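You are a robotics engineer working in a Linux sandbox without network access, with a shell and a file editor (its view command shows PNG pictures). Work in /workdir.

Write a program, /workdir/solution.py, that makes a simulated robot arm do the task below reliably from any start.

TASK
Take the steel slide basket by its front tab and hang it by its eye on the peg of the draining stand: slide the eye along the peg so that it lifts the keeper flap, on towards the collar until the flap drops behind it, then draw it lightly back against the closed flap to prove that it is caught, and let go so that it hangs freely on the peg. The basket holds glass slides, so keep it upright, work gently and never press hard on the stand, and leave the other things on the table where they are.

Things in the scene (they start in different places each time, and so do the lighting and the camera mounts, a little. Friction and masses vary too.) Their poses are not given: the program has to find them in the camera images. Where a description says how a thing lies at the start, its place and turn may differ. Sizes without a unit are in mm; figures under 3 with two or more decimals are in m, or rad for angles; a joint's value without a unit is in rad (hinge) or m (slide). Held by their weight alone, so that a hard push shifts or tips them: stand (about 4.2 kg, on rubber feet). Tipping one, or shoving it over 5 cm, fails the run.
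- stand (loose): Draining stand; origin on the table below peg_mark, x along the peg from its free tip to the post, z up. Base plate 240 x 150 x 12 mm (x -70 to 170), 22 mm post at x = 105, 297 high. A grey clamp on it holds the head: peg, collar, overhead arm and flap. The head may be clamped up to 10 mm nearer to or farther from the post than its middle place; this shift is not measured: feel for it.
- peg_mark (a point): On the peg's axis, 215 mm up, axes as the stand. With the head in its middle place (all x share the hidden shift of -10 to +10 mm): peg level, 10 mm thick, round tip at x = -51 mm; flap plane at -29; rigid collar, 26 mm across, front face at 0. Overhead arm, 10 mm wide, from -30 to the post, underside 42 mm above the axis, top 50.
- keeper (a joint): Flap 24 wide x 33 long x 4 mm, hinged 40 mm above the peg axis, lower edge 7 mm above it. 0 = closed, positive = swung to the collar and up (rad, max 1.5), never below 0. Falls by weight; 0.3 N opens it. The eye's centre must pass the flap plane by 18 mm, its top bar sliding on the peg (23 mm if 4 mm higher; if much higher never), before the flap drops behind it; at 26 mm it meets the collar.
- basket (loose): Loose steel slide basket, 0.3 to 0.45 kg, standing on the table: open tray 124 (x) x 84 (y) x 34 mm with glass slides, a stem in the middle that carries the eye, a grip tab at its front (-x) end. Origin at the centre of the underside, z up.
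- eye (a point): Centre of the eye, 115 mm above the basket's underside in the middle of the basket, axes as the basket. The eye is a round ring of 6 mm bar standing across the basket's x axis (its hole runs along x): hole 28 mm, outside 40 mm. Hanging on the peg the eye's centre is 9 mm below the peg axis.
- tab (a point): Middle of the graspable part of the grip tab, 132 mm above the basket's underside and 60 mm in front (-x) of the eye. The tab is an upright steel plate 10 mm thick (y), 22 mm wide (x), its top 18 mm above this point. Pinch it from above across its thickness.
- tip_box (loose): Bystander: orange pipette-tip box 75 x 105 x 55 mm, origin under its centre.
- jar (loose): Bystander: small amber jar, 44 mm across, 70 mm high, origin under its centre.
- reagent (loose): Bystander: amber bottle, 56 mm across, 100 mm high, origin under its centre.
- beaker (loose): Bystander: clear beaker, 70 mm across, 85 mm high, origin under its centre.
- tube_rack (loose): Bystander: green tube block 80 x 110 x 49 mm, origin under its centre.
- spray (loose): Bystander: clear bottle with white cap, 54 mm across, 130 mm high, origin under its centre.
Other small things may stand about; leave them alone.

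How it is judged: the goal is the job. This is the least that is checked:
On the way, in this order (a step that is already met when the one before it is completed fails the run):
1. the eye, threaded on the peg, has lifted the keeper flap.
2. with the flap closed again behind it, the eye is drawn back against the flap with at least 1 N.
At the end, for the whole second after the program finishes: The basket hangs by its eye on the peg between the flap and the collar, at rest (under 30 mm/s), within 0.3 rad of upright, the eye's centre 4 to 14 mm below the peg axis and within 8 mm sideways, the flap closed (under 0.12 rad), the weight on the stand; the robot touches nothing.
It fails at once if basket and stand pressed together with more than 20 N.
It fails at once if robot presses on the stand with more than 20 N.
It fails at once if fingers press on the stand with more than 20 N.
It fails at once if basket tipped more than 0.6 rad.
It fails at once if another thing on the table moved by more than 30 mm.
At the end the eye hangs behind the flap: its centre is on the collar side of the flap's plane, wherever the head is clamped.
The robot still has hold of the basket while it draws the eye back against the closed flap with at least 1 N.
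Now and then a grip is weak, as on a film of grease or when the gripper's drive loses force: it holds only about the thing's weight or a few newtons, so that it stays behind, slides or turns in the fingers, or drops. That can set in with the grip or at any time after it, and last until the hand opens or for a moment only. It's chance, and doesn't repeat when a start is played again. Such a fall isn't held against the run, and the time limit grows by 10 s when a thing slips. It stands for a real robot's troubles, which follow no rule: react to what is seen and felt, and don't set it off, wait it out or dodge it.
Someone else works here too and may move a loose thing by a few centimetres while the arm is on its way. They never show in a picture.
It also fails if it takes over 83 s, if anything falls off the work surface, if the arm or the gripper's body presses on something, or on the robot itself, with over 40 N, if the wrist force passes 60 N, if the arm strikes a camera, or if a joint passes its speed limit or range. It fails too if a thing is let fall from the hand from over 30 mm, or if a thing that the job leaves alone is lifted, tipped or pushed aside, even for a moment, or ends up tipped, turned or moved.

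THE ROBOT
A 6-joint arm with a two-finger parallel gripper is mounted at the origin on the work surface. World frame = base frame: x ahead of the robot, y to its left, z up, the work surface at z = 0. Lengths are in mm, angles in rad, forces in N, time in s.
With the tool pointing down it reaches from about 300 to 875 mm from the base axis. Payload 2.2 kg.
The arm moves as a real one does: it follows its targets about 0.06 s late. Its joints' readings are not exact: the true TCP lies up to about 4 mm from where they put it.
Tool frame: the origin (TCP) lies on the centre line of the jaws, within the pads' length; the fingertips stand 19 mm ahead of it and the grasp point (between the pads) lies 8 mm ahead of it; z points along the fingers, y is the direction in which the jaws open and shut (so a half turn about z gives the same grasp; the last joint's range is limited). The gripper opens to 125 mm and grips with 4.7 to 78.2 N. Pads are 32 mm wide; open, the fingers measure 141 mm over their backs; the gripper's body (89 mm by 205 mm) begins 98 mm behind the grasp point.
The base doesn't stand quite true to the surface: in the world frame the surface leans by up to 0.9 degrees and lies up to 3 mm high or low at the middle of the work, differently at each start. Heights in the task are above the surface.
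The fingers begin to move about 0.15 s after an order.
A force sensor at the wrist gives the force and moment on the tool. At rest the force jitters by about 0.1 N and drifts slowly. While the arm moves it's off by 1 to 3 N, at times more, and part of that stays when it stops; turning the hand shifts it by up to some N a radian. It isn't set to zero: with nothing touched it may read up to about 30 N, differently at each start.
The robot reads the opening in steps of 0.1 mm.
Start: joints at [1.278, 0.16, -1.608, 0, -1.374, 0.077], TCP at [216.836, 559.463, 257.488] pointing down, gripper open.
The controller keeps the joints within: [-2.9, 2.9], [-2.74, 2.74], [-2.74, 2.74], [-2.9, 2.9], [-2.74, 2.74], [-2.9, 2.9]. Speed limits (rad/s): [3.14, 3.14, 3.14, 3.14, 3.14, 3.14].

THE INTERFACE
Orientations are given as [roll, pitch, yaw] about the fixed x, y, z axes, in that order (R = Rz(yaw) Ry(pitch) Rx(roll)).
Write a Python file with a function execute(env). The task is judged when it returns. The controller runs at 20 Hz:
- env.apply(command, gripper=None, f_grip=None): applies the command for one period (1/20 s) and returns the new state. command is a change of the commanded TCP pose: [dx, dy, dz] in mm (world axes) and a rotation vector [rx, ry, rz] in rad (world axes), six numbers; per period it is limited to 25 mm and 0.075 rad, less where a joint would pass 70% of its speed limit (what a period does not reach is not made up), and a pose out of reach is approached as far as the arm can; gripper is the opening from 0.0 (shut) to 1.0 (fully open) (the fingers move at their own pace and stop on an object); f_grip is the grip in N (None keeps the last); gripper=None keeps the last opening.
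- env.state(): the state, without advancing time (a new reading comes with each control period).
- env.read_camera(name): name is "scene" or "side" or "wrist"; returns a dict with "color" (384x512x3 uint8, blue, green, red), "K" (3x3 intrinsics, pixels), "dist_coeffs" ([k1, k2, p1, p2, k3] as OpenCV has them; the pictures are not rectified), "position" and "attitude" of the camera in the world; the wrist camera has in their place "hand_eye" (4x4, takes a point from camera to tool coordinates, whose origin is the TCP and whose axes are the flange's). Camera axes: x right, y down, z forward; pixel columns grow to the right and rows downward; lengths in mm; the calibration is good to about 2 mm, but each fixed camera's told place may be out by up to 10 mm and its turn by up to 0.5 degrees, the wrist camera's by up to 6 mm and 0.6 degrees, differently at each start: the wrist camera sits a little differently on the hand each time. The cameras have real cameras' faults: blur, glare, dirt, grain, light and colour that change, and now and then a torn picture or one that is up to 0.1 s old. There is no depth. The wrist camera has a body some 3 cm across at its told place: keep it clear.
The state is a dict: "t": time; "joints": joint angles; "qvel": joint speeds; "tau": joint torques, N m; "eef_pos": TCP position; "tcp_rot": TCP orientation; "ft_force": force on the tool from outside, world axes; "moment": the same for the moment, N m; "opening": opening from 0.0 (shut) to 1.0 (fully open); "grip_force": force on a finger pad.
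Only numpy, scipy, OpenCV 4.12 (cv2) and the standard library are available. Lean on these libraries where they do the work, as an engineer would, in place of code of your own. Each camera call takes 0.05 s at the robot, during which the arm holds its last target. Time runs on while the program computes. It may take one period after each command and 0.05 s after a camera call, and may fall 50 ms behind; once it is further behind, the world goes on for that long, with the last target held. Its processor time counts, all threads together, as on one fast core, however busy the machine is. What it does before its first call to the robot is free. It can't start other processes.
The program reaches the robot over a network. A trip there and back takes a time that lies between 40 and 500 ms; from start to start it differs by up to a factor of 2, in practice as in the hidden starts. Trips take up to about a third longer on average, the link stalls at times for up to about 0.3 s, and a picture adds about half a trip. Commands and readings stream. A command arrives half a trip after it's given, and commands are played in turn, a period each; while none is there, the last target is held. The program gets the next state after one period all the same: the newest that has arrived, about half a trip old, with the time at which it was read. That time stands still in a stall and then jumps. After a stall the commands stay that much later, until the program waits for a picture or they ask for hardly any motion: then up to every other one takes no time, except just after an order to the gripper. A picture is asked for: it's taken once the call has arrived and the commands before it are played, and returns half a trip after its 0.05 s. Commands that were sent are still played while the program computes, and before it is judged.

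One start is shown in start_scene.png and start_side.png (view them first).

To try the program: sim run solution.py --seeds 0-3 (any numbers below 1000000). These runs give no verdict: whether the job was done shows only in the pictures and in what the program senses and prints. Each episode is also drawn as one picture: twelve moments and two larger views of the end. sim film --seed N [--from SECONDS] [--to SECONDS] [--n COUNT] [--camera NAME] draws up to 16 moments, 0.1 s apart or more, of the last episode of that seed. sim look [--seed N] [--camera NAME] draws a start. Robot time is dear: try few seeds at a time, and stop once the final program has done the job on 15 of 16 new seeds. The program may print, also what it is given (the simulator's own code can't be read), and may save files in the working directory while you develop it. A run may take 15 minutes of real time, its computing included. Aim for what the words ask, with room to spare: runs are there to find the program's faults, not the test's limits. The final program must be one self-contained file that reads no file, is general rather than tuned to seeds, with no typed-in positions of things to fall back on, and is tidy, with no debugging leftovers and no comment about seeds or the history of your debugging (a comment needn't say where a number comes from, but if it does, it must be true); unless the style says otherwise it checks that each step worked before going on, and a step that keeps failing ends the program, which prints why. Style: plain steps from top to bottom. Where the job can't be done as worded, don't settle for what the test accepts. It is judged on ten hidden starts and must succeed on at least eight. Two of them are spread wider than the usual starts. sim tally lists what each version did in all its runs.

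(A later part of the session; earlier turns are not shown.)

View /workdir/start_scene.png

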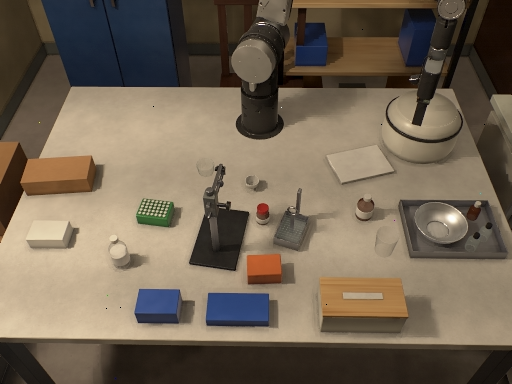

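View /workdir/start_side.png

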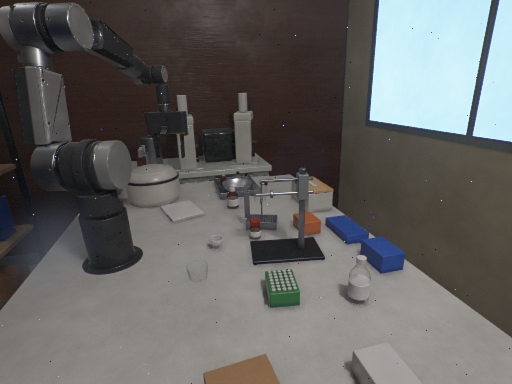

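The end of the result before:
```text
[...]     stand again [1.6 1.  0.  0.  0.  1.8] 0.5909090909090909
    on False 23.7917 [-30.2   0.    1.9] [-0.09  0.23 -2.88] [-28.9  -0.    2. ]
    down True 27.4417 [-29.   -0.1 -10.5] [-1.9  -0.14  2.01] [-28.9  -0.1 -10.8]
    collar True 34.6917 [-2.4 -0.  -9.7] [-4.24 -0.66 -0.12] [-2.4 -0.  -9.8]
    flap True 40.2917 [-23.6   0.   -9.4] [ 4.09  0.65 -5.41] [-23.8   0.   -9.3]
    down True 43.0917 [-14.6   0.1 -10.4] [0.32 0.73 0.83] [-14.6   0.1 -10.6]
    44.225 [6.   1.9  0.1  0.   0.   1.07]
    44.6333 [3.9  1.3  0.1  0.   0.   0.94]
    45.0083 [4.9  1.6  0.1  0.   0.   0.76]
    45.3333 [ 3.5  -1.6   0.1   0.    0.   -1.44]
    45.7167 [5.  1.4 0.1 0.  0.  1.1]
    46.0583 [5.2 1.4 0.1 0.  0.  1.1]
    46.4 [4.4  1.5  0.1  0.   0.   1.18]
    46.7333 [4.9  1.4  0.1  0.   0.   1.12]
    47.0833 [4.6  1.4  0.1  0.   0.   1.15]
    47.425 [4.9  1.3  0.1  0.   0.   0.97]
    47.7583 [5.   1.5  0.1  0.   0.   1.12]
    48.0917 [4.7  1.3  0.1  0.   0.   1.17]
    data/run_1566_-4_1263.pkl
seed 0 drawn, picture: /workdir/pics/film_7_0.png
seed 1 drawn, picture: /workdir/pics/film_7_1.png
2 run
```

```bash
cd /workdir; cat > dev/lib.py <<'E'
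import pickle,glob,time,os,sys
exec(open('part1.py').read()+open('part2.py').read())
np.set_printoptions(suppress=True, precision=2, linewidth=200)
def show(X): return np.r_[X[:3,3].round(1),np.degrees(Rotation.from_matrix(X[:3,:3]).as_euler('xyz')).round(2)]
def load(f):
    log,shots=pickle.load(open(f,'rb'))
    W=[(c,pose(s['eef_pos'],s['tcp_rot']),s['opening']*125) for n,c,s in shots if n=='wrist']
    arm=Arm.__new__(Arm); arm.hand_eye=calibrate([w[0] for w in W[:2]]).pose
    return log,shots,W,arm
def over(shot,v,model,T,S=2):
    im=shot['color']; im=np.clip(im*(150/np.median(im)),0,255).astype(np.uint8)
    im=cv2.resize(im,None,fx=S,fy=S,interpolation=cv2.INTER_CUBIC)
    e=v.outline(model,T); px,n=v.normals(T,e)
    for p in px: cv2.circle(im,tuple(int(a) for a in (p+.5)*S),1,(0,0,255),-1)
    return im[:int(320*S)]
E
cat > dev/i.py <<'E'
exec(open('dev/lib.py').read())
log,shots,W,arm=load('data/run_1546_7_1319.pkl')
vs=[arm.view(*w) for w in W[:2]]
r=fit_stand(vs,pose((608,-194,0),(0,0,-.195)))
a=np.hstack([over(W[i][0],vs[i],shifted(STAND+HEAD,r.shift),r.pose) for i in(0,1)])
log,shots,W,arm=load('data/run_1566_-4_1263.pkl')
vs=[arm.view(*w) for w in W[:4]]
r=fit_stand(vs[:2],pose((555,118,0),(0,0,.17)))
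b=np.hstack([over(W[i][0],vs[i],shifted(STAND+HEAD,r.shift),r.pose) for i in(0,1)])
c=np.hstack([over(W[i][0],vs[i],BASKET,pose((595.8,-248.7,1.7),np.radians((-.42,1.18,-7.67)))) for i in(2,3)])
cv2.imwrite('m.png',np.vstack([a,b,c]))
P=np.cumsum([l[0][:3] for l in log],0); S=np.array([l[3]['eef_pos'] for l in log]); t=np.array([l[3]['t'] for l in log]);F=np.array([l[3]['ft_force'] for l in log]);M=np.array([l[3]['moment'] for l in log])
k=np.searchsorted(t,20.3); R=r.pose[:3,:3]
for i in range(k,np.searchsorted(t,43.3)):
    if i%4==0 or 26.6<t[i]<27.6 or 33.8<t[i]<34.8: print(round(t[i],2),(P[i]-P[k])@R,(S[i]-S[k])@R,(F[i]-F[k-4:k].mean(0))@R,(M[i]-M[k-4:k].mean(0))@R)
E
python3 dev/i.py
```

View /workdir/m.png

View /workdir/pics/film_7_1.png

```text
20.49 [ 0.5  0.  -0. ] [ 0.02 -0.01  0.03] [0.29 0.05 0.21] [-0.01 -0.01 -0.02]
20.69 [ 2.06  0.   -0.  ] [ 0.4   0.06 -0.31] [-0.2  -0.32  0.02] [0.01 0.05 0.  ]
20.89 [ 3.93  0.   -0.  ] [ 2.44  0.12 -0.03] [-0.33 -0.37 -0.1 ] [ 0.01 -0.01 -0.01]
21.09 [ 5.93  0.   -0.  ] [ 4.74 -0.04  0.03] [ 0.07 -0.24 -0.02] [-0.01 -0.01 -0.01]
21.29 [ 7.93  0.   -0.  ] [ 6.81 -0.07  0.06] [0.37 0.04 0.17] [ 0.01 -0.02 -0.01]
21.49 [ 9.93  0.   -0.  ] [ 8.83 -0.06  0.08] [-0.12 -0.04 -0.13] [-0.01  0.    0.  ]
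21.69 [11.93  0.   -0.  ] [10.83 -0.05  0.09] [0.08 0.26 0.46] [-0. -0.  0.]
21.89 [13.93  0.   -0.  ] [12.83 -0.05  0.09] [-0.19 -0.24  0.02] [-0.01  0.01 -0.  ]
22.09 [15.93  0.   -0.  ] [14.83 -0.04  0.09] [0.16 0.08 0.09] [ 0.   -0.01  0.01]
22.29 [17.93  0.   -0.  ] [16.83 -0.04  0.09] [ 0.25 -0.13  0.28] [-0.   -0.01 -0.  ]
22.48 [19.93  0.   -0.  ] [18.74 -0.03  0.09] [ 0.25 -0.2   0.24] [ 0.01  0.   -0.02]
22.69 [21.93  0.   -0.  ] [20.83 -0.03  0.09] [ 0.2  -0.4   0.47] [ 0.01  0.01 -0.01]
22.89 [23.93  0.   -0.  ] [22.83 -0.02  0.09] [0.54 0.26 0.12] [ 0.01  0.   -0.01]
23.09 [25.93  0.   -0.  ] [24.82 -0.02  0.08] [-0.03  0.3  -0.14] [ 0.   -0.01 -0.01]
23.29 [27.93  0.   -0.  ] [26.83 -0.02  0.08] [ 0.22 -0.13  0.37] [ 0.01 -0.    0.  ]
23.49 [29.93  0.   -0.  ] [28.72 -0.02  0.07] [-0.11 -0.47  0.11] [ 0.    0.06 -0.01]
23.69 [31.93  0.   -0.  ] [30.71 -0.    0.03] [-0.07  0.22 -0.09] [0.02 0.07 0.01]
23.89 [32.93  0.   -0.  ] [32.8  -0.04  0.09] [0.   0.   0.26] [ 0.03  0.07 -0.  ]
24.09 [32.93  0.   -0.  ] [33.14 -0.07  0.07] [0.1  0.13 0.13] [0.02 0.03 0.01]
24.29 [32.93  0.   -0.  ] [33.11 -0.06  0.08] [-0.33 -0.14  0.13] [ 0.01  0.07 -0.  ]
24.49 [32.93  0.   -0.75] [33.11 -0.06  0.07] [0.06 0.07 0.06] [0.02 0.06 0.  ]
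24.68 [32.93  0.   -1.03] [33.73 -0.    0.07] [-0.01 -0.14  0.21] [-0.03  0.06 -0.01]
24.89 [32.93  0.   -1.2 ] [33.42 -0.02 -0.36] [-0.24 -0.11  0.12] [0.01 0.04 0.  ]
25.09 [32.93  0.   -1.85] [33.19 -0.06 -1.05] [ 0.38 -0.29  0.37] [-0.    0.04 -0.01]
25.29 [32.93  0.   -2.77] [33.06 -0.07 -1.98] [ 0.2  -0.    0.39] [-0.01  0.05  0.  ]
25.48 [32.93  0.   -3.77] [33.01 -0.08 -3.  ] [-0.07 -0.26  0.09] [ 0.01  0.05 -0.01]
25.69 [32.93  0.   -4.77] [32.99 -0.08 -4.07] [0.21 0.01 0.13] [0.01 0.05 0.01]
25.89 [32.93  0.   -5.77] [32.99 -0.07 -5.07] [0.15 0.12 0.16] [0.   0.03 0.01]
26.09 [32.93  0.   -6.77] [32.98 -0.07 -6.08] [ 0.26 -0.23  0.35] [0.01 0.03 0.01]
26.29 [32.93 -0.   -7.77] [32.98 -0.07 -7.07] [ 0.11 -0.06  0.12] [-0.01  0.04 -0.01]
26.49 [32.93 -0.   -8.77] [32.98 -0.07 -8.07] [ 0.01 -0.11 -0.04] [ 0.01  0.03 -0.01]
26.64 [32.93 -0.   -9.52] [32.98 -0.07 -8.83] [ 0.04 -0.1   0.34] [-0.01  0.03  0.  ]
26.69 [32.93 -0.   -9.77] [32.98 -0.06 -9.07] [-0.38 -0.11  0.54] [-0.    0.04  0.  ]
26.74 [ 32.93  -0.   -10.02] [32.98 -0.06 -9.33] [-0.04 -0.33  0.18] [-0.    0.02 -0.01]
26.79 [ 32.93  -0.   -10.27] [32.98 -0.06 -9.58] [-0.04 -0.03  0.39] [0.01 0.02 0.01]
26.84 [ 32.93  -0.   -10.52] [32.98 -0.06 -9.83] [-0.24 -0.08  0.3 ] [-0.    0.03 -0.01]
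26.89 [ 32.93  -0.   -10.77] [ 32.98  -0.06 -10.08] [-0.3  -0.09  0.36] [ 0.01  0.02 -0.02]
26.94 [ 32.93  -0.   -11.02] [ 32.98  -0.06 -10.32] [-0.15  0.11  0.24] [ 0.01  0.02 -0.01]
26.99 [ 32.93  -0.   -11.27] [ 32.98  -0.06 -10.58] [0.21 0.18 0.35] [-0.01  0.02 -0.01]
27.04 [ 32.93  -0.   -11.52] [ 32.98  -0.06 -10.82] [-0.05 -0.    0.41] [0.   0.04 0.01]
27.09 [ 32.93  -0.   -11.77] [ 32.98  -0.06 -11.08] [-0.1   0.02  0.19] [-0.01  0.02 -0.01]
27.14 [ 32.93  -0.   -12.02] [ 32.98  -0.06 -11.32] [-0.02 -0.09  0.13] [-0.    0.02 -0.01]
27.19 [ 32.93  -0.   -12.27] [ 32.98  -0.06 -11.57] [0.05 0.03 0.34] [-0.    0.03 -0.  ]
27.24 [ 32.93  -0.   -12.52] [ 32.98  -0.06 -11.83] [0.04 0.1  0.41] [-0.01  0.03 -0.01]
27.29 [ 32.93  -0.   -12.77] [ 32.98  -0.06 -12.06] [ 0.04 -0.02  0.4 ] [-0.    0.03 -0.03]
27.34 [ 32.93  -0.   -13.02] [ 33.01  -0.07 -12.18] [-0.21 -0.    1.39] [ 0.01  0.04 -0.02]
27.39 [ 32.93  -0.   -13.25] [ 33.03  -0.08 -12.28] [-0.76 -0.01  1.89] [-0.    0.09 -0.  ]
27.44 [ 32.93  -0.   -13.34] [ 33.04  -0.09 -12.39] [-1.13  0.18  2.86] [0.02 0.14 0.01]
27.49 [ 32.93  -0.   -13.34] [ 33.05  -0.09 -12.49] [-1.64  0.08  3.56] [0.02 0.19 0.01]
27.54 [ 32.93  -0.   -13.34] [ 33.06  -0.09 -12.56] [-1.34 -0.04  4.26] [0.01 0.2  0.01]
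27.59 [ 32.93  -0.   -13.34] [ 33.06  -0.1  -12.59] [-1.83 -0.15  4.44] [0.02 0.22 0.02]
27.69 [ 32.93  -0.   -13.34] [ 33.07  -0.1  -12.65] [-2.13  0.09  5.24] [0.02 0.25 0.  ]
27.89 [ 32.93  -0.   -13.28] [ 33.08  -0.11 -12.77] [-2.6   0.11  6.42] [0.05 0.28 0.01]
28.09 [ 32.93  -0.   -12.12] [ 33.08  -0.12 -12.81] [-2.79  0.09  6.65] [0.05 0.29 0.02]
28.29 [ 32.93  -0.   -11.54] [ 33.05  -0.12 -12.77] [-1.57 -0.18  6.32] [0.05 0.05 0.02]
28.49 [ 32.93  -0.   -11.54] [ 33.    -0.11 -12.55] [-0.42 -0.1   4.24] [ 0.06 -0.13  0.01]
28.69 [ 32.93  -0.   -11.54] [ 32.96  -0.09 -12.31] [ 0.36 -0.25  2.19] [ 0.02 -0.22  0.  ]
28.89 [ 33.68  -0.   -11.54] [ 32.7   -0.01 -12.05] [ 0.42 -0.15  0.74] [-0.01 -0.12 -0.01]
29.09 [ 34.02  -0.   -11.54] [ 33.22  -0.   -11.32] [ 0.09 -0.14  0.16] [ 0.    0.05 -0.01]
29.29 [ 34.68  -0.   -11.54] [ 33.91  -0.   -11.36] [-0.09 -0.18  0.19] [-0.    0.01 -0.01]
29.49 [ 35.38  -0.   -11.54] [ 34.55   0.01 -11.46] [ 0.14 -0.15  0.02] [0.   0.01 0.01]
29.69 [ 36.06  -0.   -11.54] [ 35.42   0.04 -11.47] [ 0.23 -0.04  0.  ] [-0.01  0.02  0.  ]
29.89 [ 36.99  -0.   -11.54] [ 36.4    0.08 -11.46] [ 0.18 -0.24  0.44] [-0.    0.02  0.  ]
30.09 [ 37.99  -0.   -11.54] [ 37.39   0.1  -11.47] [-0.17  0.03  0.17] [ 0.    0.04 -0.01]
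30.29 [ 38.99  -0.   -11.54] [ 38.42   0.1  -11.47] [-0.09 -0.31  0.43] [ 0.    0.05 -0.01]
30.49 [ 39.99  -0.   -11.54] [ 39.44   0.02 -11.46] [ 0.13  0.01 -0.34] [0.01 0.05 0.  ]
30.69 [ 40.99  -0.   -11.54] [ 40.45  -0.03 -11.45] [-0.16  0.07  0.25] [-0.01  0.05  0.  ]
30.89 [ 41.99  -0.   -11.54] [ 41.45  -0.04 -11.45] [-0.12  0.12  0.49] [-0.01  0.05  0.01]
31.09 [ 42.99  -0.   -11.54] [ 42.45  -0.04 -11.45] [ 0.06 -0.    0.19] [-0.01  0.05 -0.01]
31.29 [ 43.99  -0.   -11.54] [ 43.45  -0.04 -11.45] [-0.19 -0.1   0.33] [ 0.    0.06 -0.01]
31.49 [ 44.99  -0.   -11.54] [ 44.45  -0.04 -11.45] [-0.47 -0.06  0.13] [0.01 0.05 0.  ]
31.69 [ 45.99  -0.   -11.54] [ 45.46  -0.04 -11.45] [-0.52 -0.1   0.02] [0.01 0.07 0.  ]
31.89 [ 46.99  -0.   -11.54] [ 46.45  -0.04 -11.45] [-0.16 -0.01  0.05] [0.01 0.04 0.  ]
32.09 [ 47.99  -0.   -11.54] [ 47.45  -0.04 -11.46] [-0.19  0.14  0.07] [-0.01  0.06 -0.  ]
32.28 [ 48.99  -0.   -11.54] [ 48.42  -0.04 -11.46] [-0.15 -0.07  0.01] [0.01 0.05 0.  ]
32.49 [ 49.99   0.   -11.54] [ 49.46  -0.04 -11.46] [-0.3   0.23  0.03] [ 0.    0.04 -0.01]
32.69 [ 50.99   0.   -11.54] [ 50.47  -0.04 -11.46] [-0.33 -0.27 -0.06] [-0.01  0.03 -0.01]
32.89 [ 51.99   0.   -11.54] [ 51.57  -0.04 -11.39] [0.14 0.12 0.51] [ 0.01 -0.01 -0.  ]
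33.09 [ 52.99   0.   -11.54] [ 52.49  -0.04 -11.41] [-0.22 -0.35  0.19] [-0.   -0.01  0.01]
33.29 [ 53.99   0.   -11.54] [ 53.4   -0.05 -11.44] [ 0.07 -0.19  0.43] [0.01 0.   0.01]
33.49 [ 54.99   0.   -11.54] [ 54.5   -0.04 -11.44] [-0.15 -0.03  0.22] [ 0. -0. -0.]
33.69 [ 55.99   0.   -11.54] [ 55.42  -0.05 -11.45] [0.06 0.11 0.2 ] [ 0.    0.01 -0.01]
33.84 [ 56.74   0.   -11.54] [ 56.23  -0.04 -11.46] [0.03 0.19 0.18] [ 0.   -0.01 -0.01]
33.89 [ 56.99   0.   -11.54] [ 56.54  -0.03 -11.45] [ 0.05 -0.27  0.12] [ 0.   -0.01 -0.  ]
33.94 [ 57.24   0.   -11.54] [ 56.76  -0.03 -11.44] [-0.18  0.02 -0.05] [ 0.   -0.   -0.02]
33.99 [ 57.49   0.   -11.54] [ 57.    -0.03 -11.44] [ 0.2  -0.51  0.3 ] [ 0.01 -0.   -0.  ]
34.04 [ 57.74   0.   -11.54] [ 57.22  -0.04 -11.45] [-0.15 -0.3   0.  ] [ 0. -0. -0.]
34.09 [ 57.99   0.   -11.54] [ 57.45  -0.04 -11.45] [-0.19 -0.33  0.16] [ 0.   -0.01 -0.  ]
34.14 [ 58.24   0.   -11.54] [ 57.69  -0.04 -11.45] [ 0.16 -0.28  0.24] [-0.   -0.01  0.  ]
34.19 [ 58.49   0.   -11.54] [ 57.92  -0.04 -11.46] [ 0.01 -0.17  0.01] [-0.01  0.   -0.01]
34.24 [ 58.74   0.   -11.54] [ 58.16  -0.04 -11.45] [-0.19 -0.15  0.43] [ 0.    0.   -0.01]
34.29 [ 58.99   0.   -11.54] [ 58.38  -0.05 -11.46] [-0.05 -0.23  0.31] [ 0.   -0.01  0.  ]
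34.34 [ 59.24   0.   -11.54] [ 58.69  -0.04 -11.46] [-0.32 -0.29  0.08] [-0.   -0.01 -0.02]
34.39 [ 59.49   0.   -11.54] [ 59.03  -0.02 -11.46] [-0.1  -0.15  0.12] [-0.   -0.02 -0.01]
34.44 [ 59.74   0.   -11.54] [ 59.27  -0.03 -11.44] [-0.03 -0.14  0.34] [-0.01 -0.01  0.01]
34.49 [ 59.99   0.   -11.54] [ 59.49  -0.03 -11.45] [-0.12 -0.03  0.22] [0.01 0.01 0.01]
34.54 [ 60.24   0.   -11.54] [ 59.53  -0.04 -11.47] [-0.65 -0.03  0.72] [0.   0.16 0.02]
34.59 [ 60.49   0.   -11.54] [ 59.57  -0.05 -11.48] [-1.51 -0.2   1.26] [0.02 0.33 0.01]
34.64 [ 60.57   0.   -11.54] [ 59.61  -0.07 -11.49] [-2.27 -0.12  1.82] [0.02 0.5  0.02]
34.69 [ 60.6    0.   -11.54] [ 59.64  -0.08 -11.49] [-3.28 -0.04  2.33] [0.03 0.69 0.03]
34.74 [ 60.6    0.   -11.54] [ 59.65  -0.08 -11.5 ] [-3.79  0.14  2.63] [0.04 0.82 0.03]
34.79 [ 60.6    0.   -11.54] [ 59.66  -0.09 -11.5 ] [-4.   -0.1   2.71] [0.03 0.85 0.03]
34.89 [ 60.6    0.   -11.54] [ 59.66  -0.08 -11.49] [-4.16 -0.14  2.72] [0.04 0.85 0.04]
35.09 [ 60.6    0.   -11.54] [ 59.69  -0.08 -11.53] [-5.22 -0.14  3.05] [0.03 1.12 0.04]
35.29 [ 59.63   0.   -11.54] [ 59.69  -0.08 -11.55] [-5.55  0.01  3.14] [0.04 1.17 0.03]
35.49 [ 58.61   0.   -11.54] [ 59.65  -0.07 -11.41] [-3.73 -0.34  0.32] [-0.    0.93  0.02]
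35.69 [ 58.6    0.   -11.54] [ 59.57  -0.09 -11.43] [-2.02  0.31 -0.84] [0.09 0.58 0.04]
35.89 [ 58.1    0.   -11.54] [ 59.55  -0.16 -11.32] [-1.77  0.42 -0.49] [0.1  0.47 0.04]
36.09 [ 57.49   0.   -11.54] [ 59.37  -0.47 -10.83] [-0.01 -0.13 -0.05] [-0.01  0.01  0.  ]
36.29 [ 56.91   0.   -11.54] [ 58.31  -0.61 -11.12] [0.16 0.22 0.35] [-0.01  0.02 -0.  ]
36.48 [ 55.91   0.   -11.54] [ 56.95  -0.43 -11.33] [ 0.06 -0.08  0.24] [ 0.    0.   -0.01]
36.69 [ 54.91   0.   -11.54] [ 55.69  -0.28 -11.35] [ 0.08 -0.48  0.48] [ 0.   -0.   -0.01]
36.89 [ 53.91   0.   -11.54] [ 54.61  -0.26 -11.38] [-0.15 -0.18  0.16] [ 0.01 -0.   -0.02]
37.09 [ 52.91   0.   -11.54] [ 53.54  -0.1  -11.42] [ 0.12 -0.53  0.44] [ 0. -0. -0.]
37.28 [ 51.91   0.   -11.54] [ 52.58  -0.07 -11.42] [-0.13 -0.15  0.21] [-0.01 -0.01 -0.02]
37.49 [ 50.91   0.   -11.54] [ 51.52  -0.05 -11.42] [ 0.38 -0.08  0.17] [-0.   -0.01 -0.01]
37.69 [ 49.91   0.   -11.54] [ 50.52  -0.05 -11.43] [ 0.36 -0.22  0.12] [ 0.    0.01 -0.  ]
37.89 [ 48.91  -0.   -11.54] [ 49.52  -0.04 -11.43] [ 0.12 -0.08  0.31] [-0.01 -0.01 -0.01]
38.09 [ 47.91  -0.   -11.54] [ 48.52  -0.04 -11.43] [0.02 0.05 0.16] [ 0.   -0.01 -0.01]
38.29 [ 46.91  -0.   -11.54] [ 47.52  -0.04 -11.43] [ 0.58 -0.21  0.12] [-0.    0.01  0.  ]
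38.49 [ 45.91  -0.   -11.54] [ 46.52  -0.04 -11.43] [ 0.46 -0.12  0.18] [-0.   -0.01 -0.01]
38.69 [ 44.91  -0.   -11.54] [ 45.52  -0.04 -11.43] [ 0.42 -0.09  0.09] [ 0.01 -0.01  0.  ]
38.89 [ 43.91  -0.   -11.54] [ 44.52  -0.04 -11.43] [ 0.23 -0.21  0.02] [-0.   -0.01  0.  ]
39.09 [ 42.91  -0.   -11.54] [ 43.52  -0.04 -11.43] [0.22 0.16 0.42] [ 0.   -0.    0.01]
39.29 [ 41.91  -0.   -11.54] [ 42.52  -0.04 -11.43] [0.01 0.05 0.13] [-0.01 -0.01  0.01]
39.49 [ 40.91  -0.   -11.54] [ 41.52  -0.04 -11.43] [0.02 0.02 0.15] [ 0.   -0.01 -0.  ]
39.69 [ 39.91  -0.   -11.54] [ 40.52  -0.04 -11.43] [ 0.36 -0.36  0.23] [-0.01 -0.01 -0.01]
39.85 [ 38.91  -0.   -11.54] [ 39.73  -0.04 -11.43] [0.13 0.03 0.12] [-0.01  0.   -0.  ]
40.09 [ 37.91  -0.   -11.54] [ 39.06  -0.06 -11.43] [ 0.18 -0.16 -0.  ] [-0.02 -0.05  0.  ]
40.29 [ 36.91  -0.   -11.54] [ 38.41  -0.01 -11.42] [ 1.39 -0.15 -0.59] [-0.03 -0.31 -0.01]
40.48 [ 36.91  -0.   -11.54] [ 38.22   0.01 -11.4 ] [ 4.41 -0.26 -2.49] [-0.07 -0.93 -0.02]
40.69 [ 36.91  -0.   -11.54] [ 38.15   0.   -11.37] [ 5.38 -0.28 -3.03] [-0.06 -1.18 -0.03]
40.89 [ 41.27  -0.   -11.54] [ 38.18   0.01 -11.45] [ 4.53 -0.08 -1.62] [-0.07 -1.08 -0.01]
41.09 [ 46.75  -0.   -11.54] [ 41.38   0.48 -11.83] [-0.67 -0.25  2.17] [-0.12  0.21 -0.03]
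41.29 [ 46.91  -0.   -11.54] [ 45.8    0.42 -11.88] [-0.34 -0.03  1.44] [0.01 0.08 0.  ]
41.49 [ 46.91  -0.   -11.54] [ 46.42   0.23 -11.92] [-0.51  0.39  1.13] [0.05 0.03 0.02]
41.69 [ 46.91  -0.   -12.29] [ 46.67   0.12 -11.95] [-0.79  0.36  0.96] [0.07 0.06 0.02]
41.89 [ 46.91  -0.   -12.58] [ 47.45   0.11 -11.97] [-0.25 -0.14  0.72] [ 0.02 -0.01  0.  ]
42.09 [ 46.91  -0.   -12.62] [ 47.44   0.11 -11.97] [-0.17  0.17  0.52] [ 0.01 -0.   -0.01]
42.29 [ 46.91  -0.   -12.66] [ 47.44   0.12 -11.97] [-0.19 -0.08  0.62] [0.01 0.01 0.01]
42.49 [ 46.91  -0.   -12.73] [ 47.41   0.1  -12.15] [-0.01  0.    1.28] [ 0.02 -0.07  0.01]
42.69 [ 46.91  -0.   -12.85] [ 47.39   0.08 -12.27] [-0.02  0.15  2.3 ] [ 0.05 -0.15  0.01]
42.89 [ 46.91  -0.   -12.95] [ 47.37   0.06 -12.36] [0.01 0.43 2.7 ] [ 0.08 -0.22  0.02]
43.09 [ 46.91  -0.   -13.02] [ 47.36   0.02 -12.42] [0.36 0.46 3.24] [ 0.12 -0.3   0.03]
43.29 [ 46.91  -0.   -13.02] [ 47.35   0.01 -12.47] [0.45 0.6  3.55] [ 0.15 -0.37  0.04]
```

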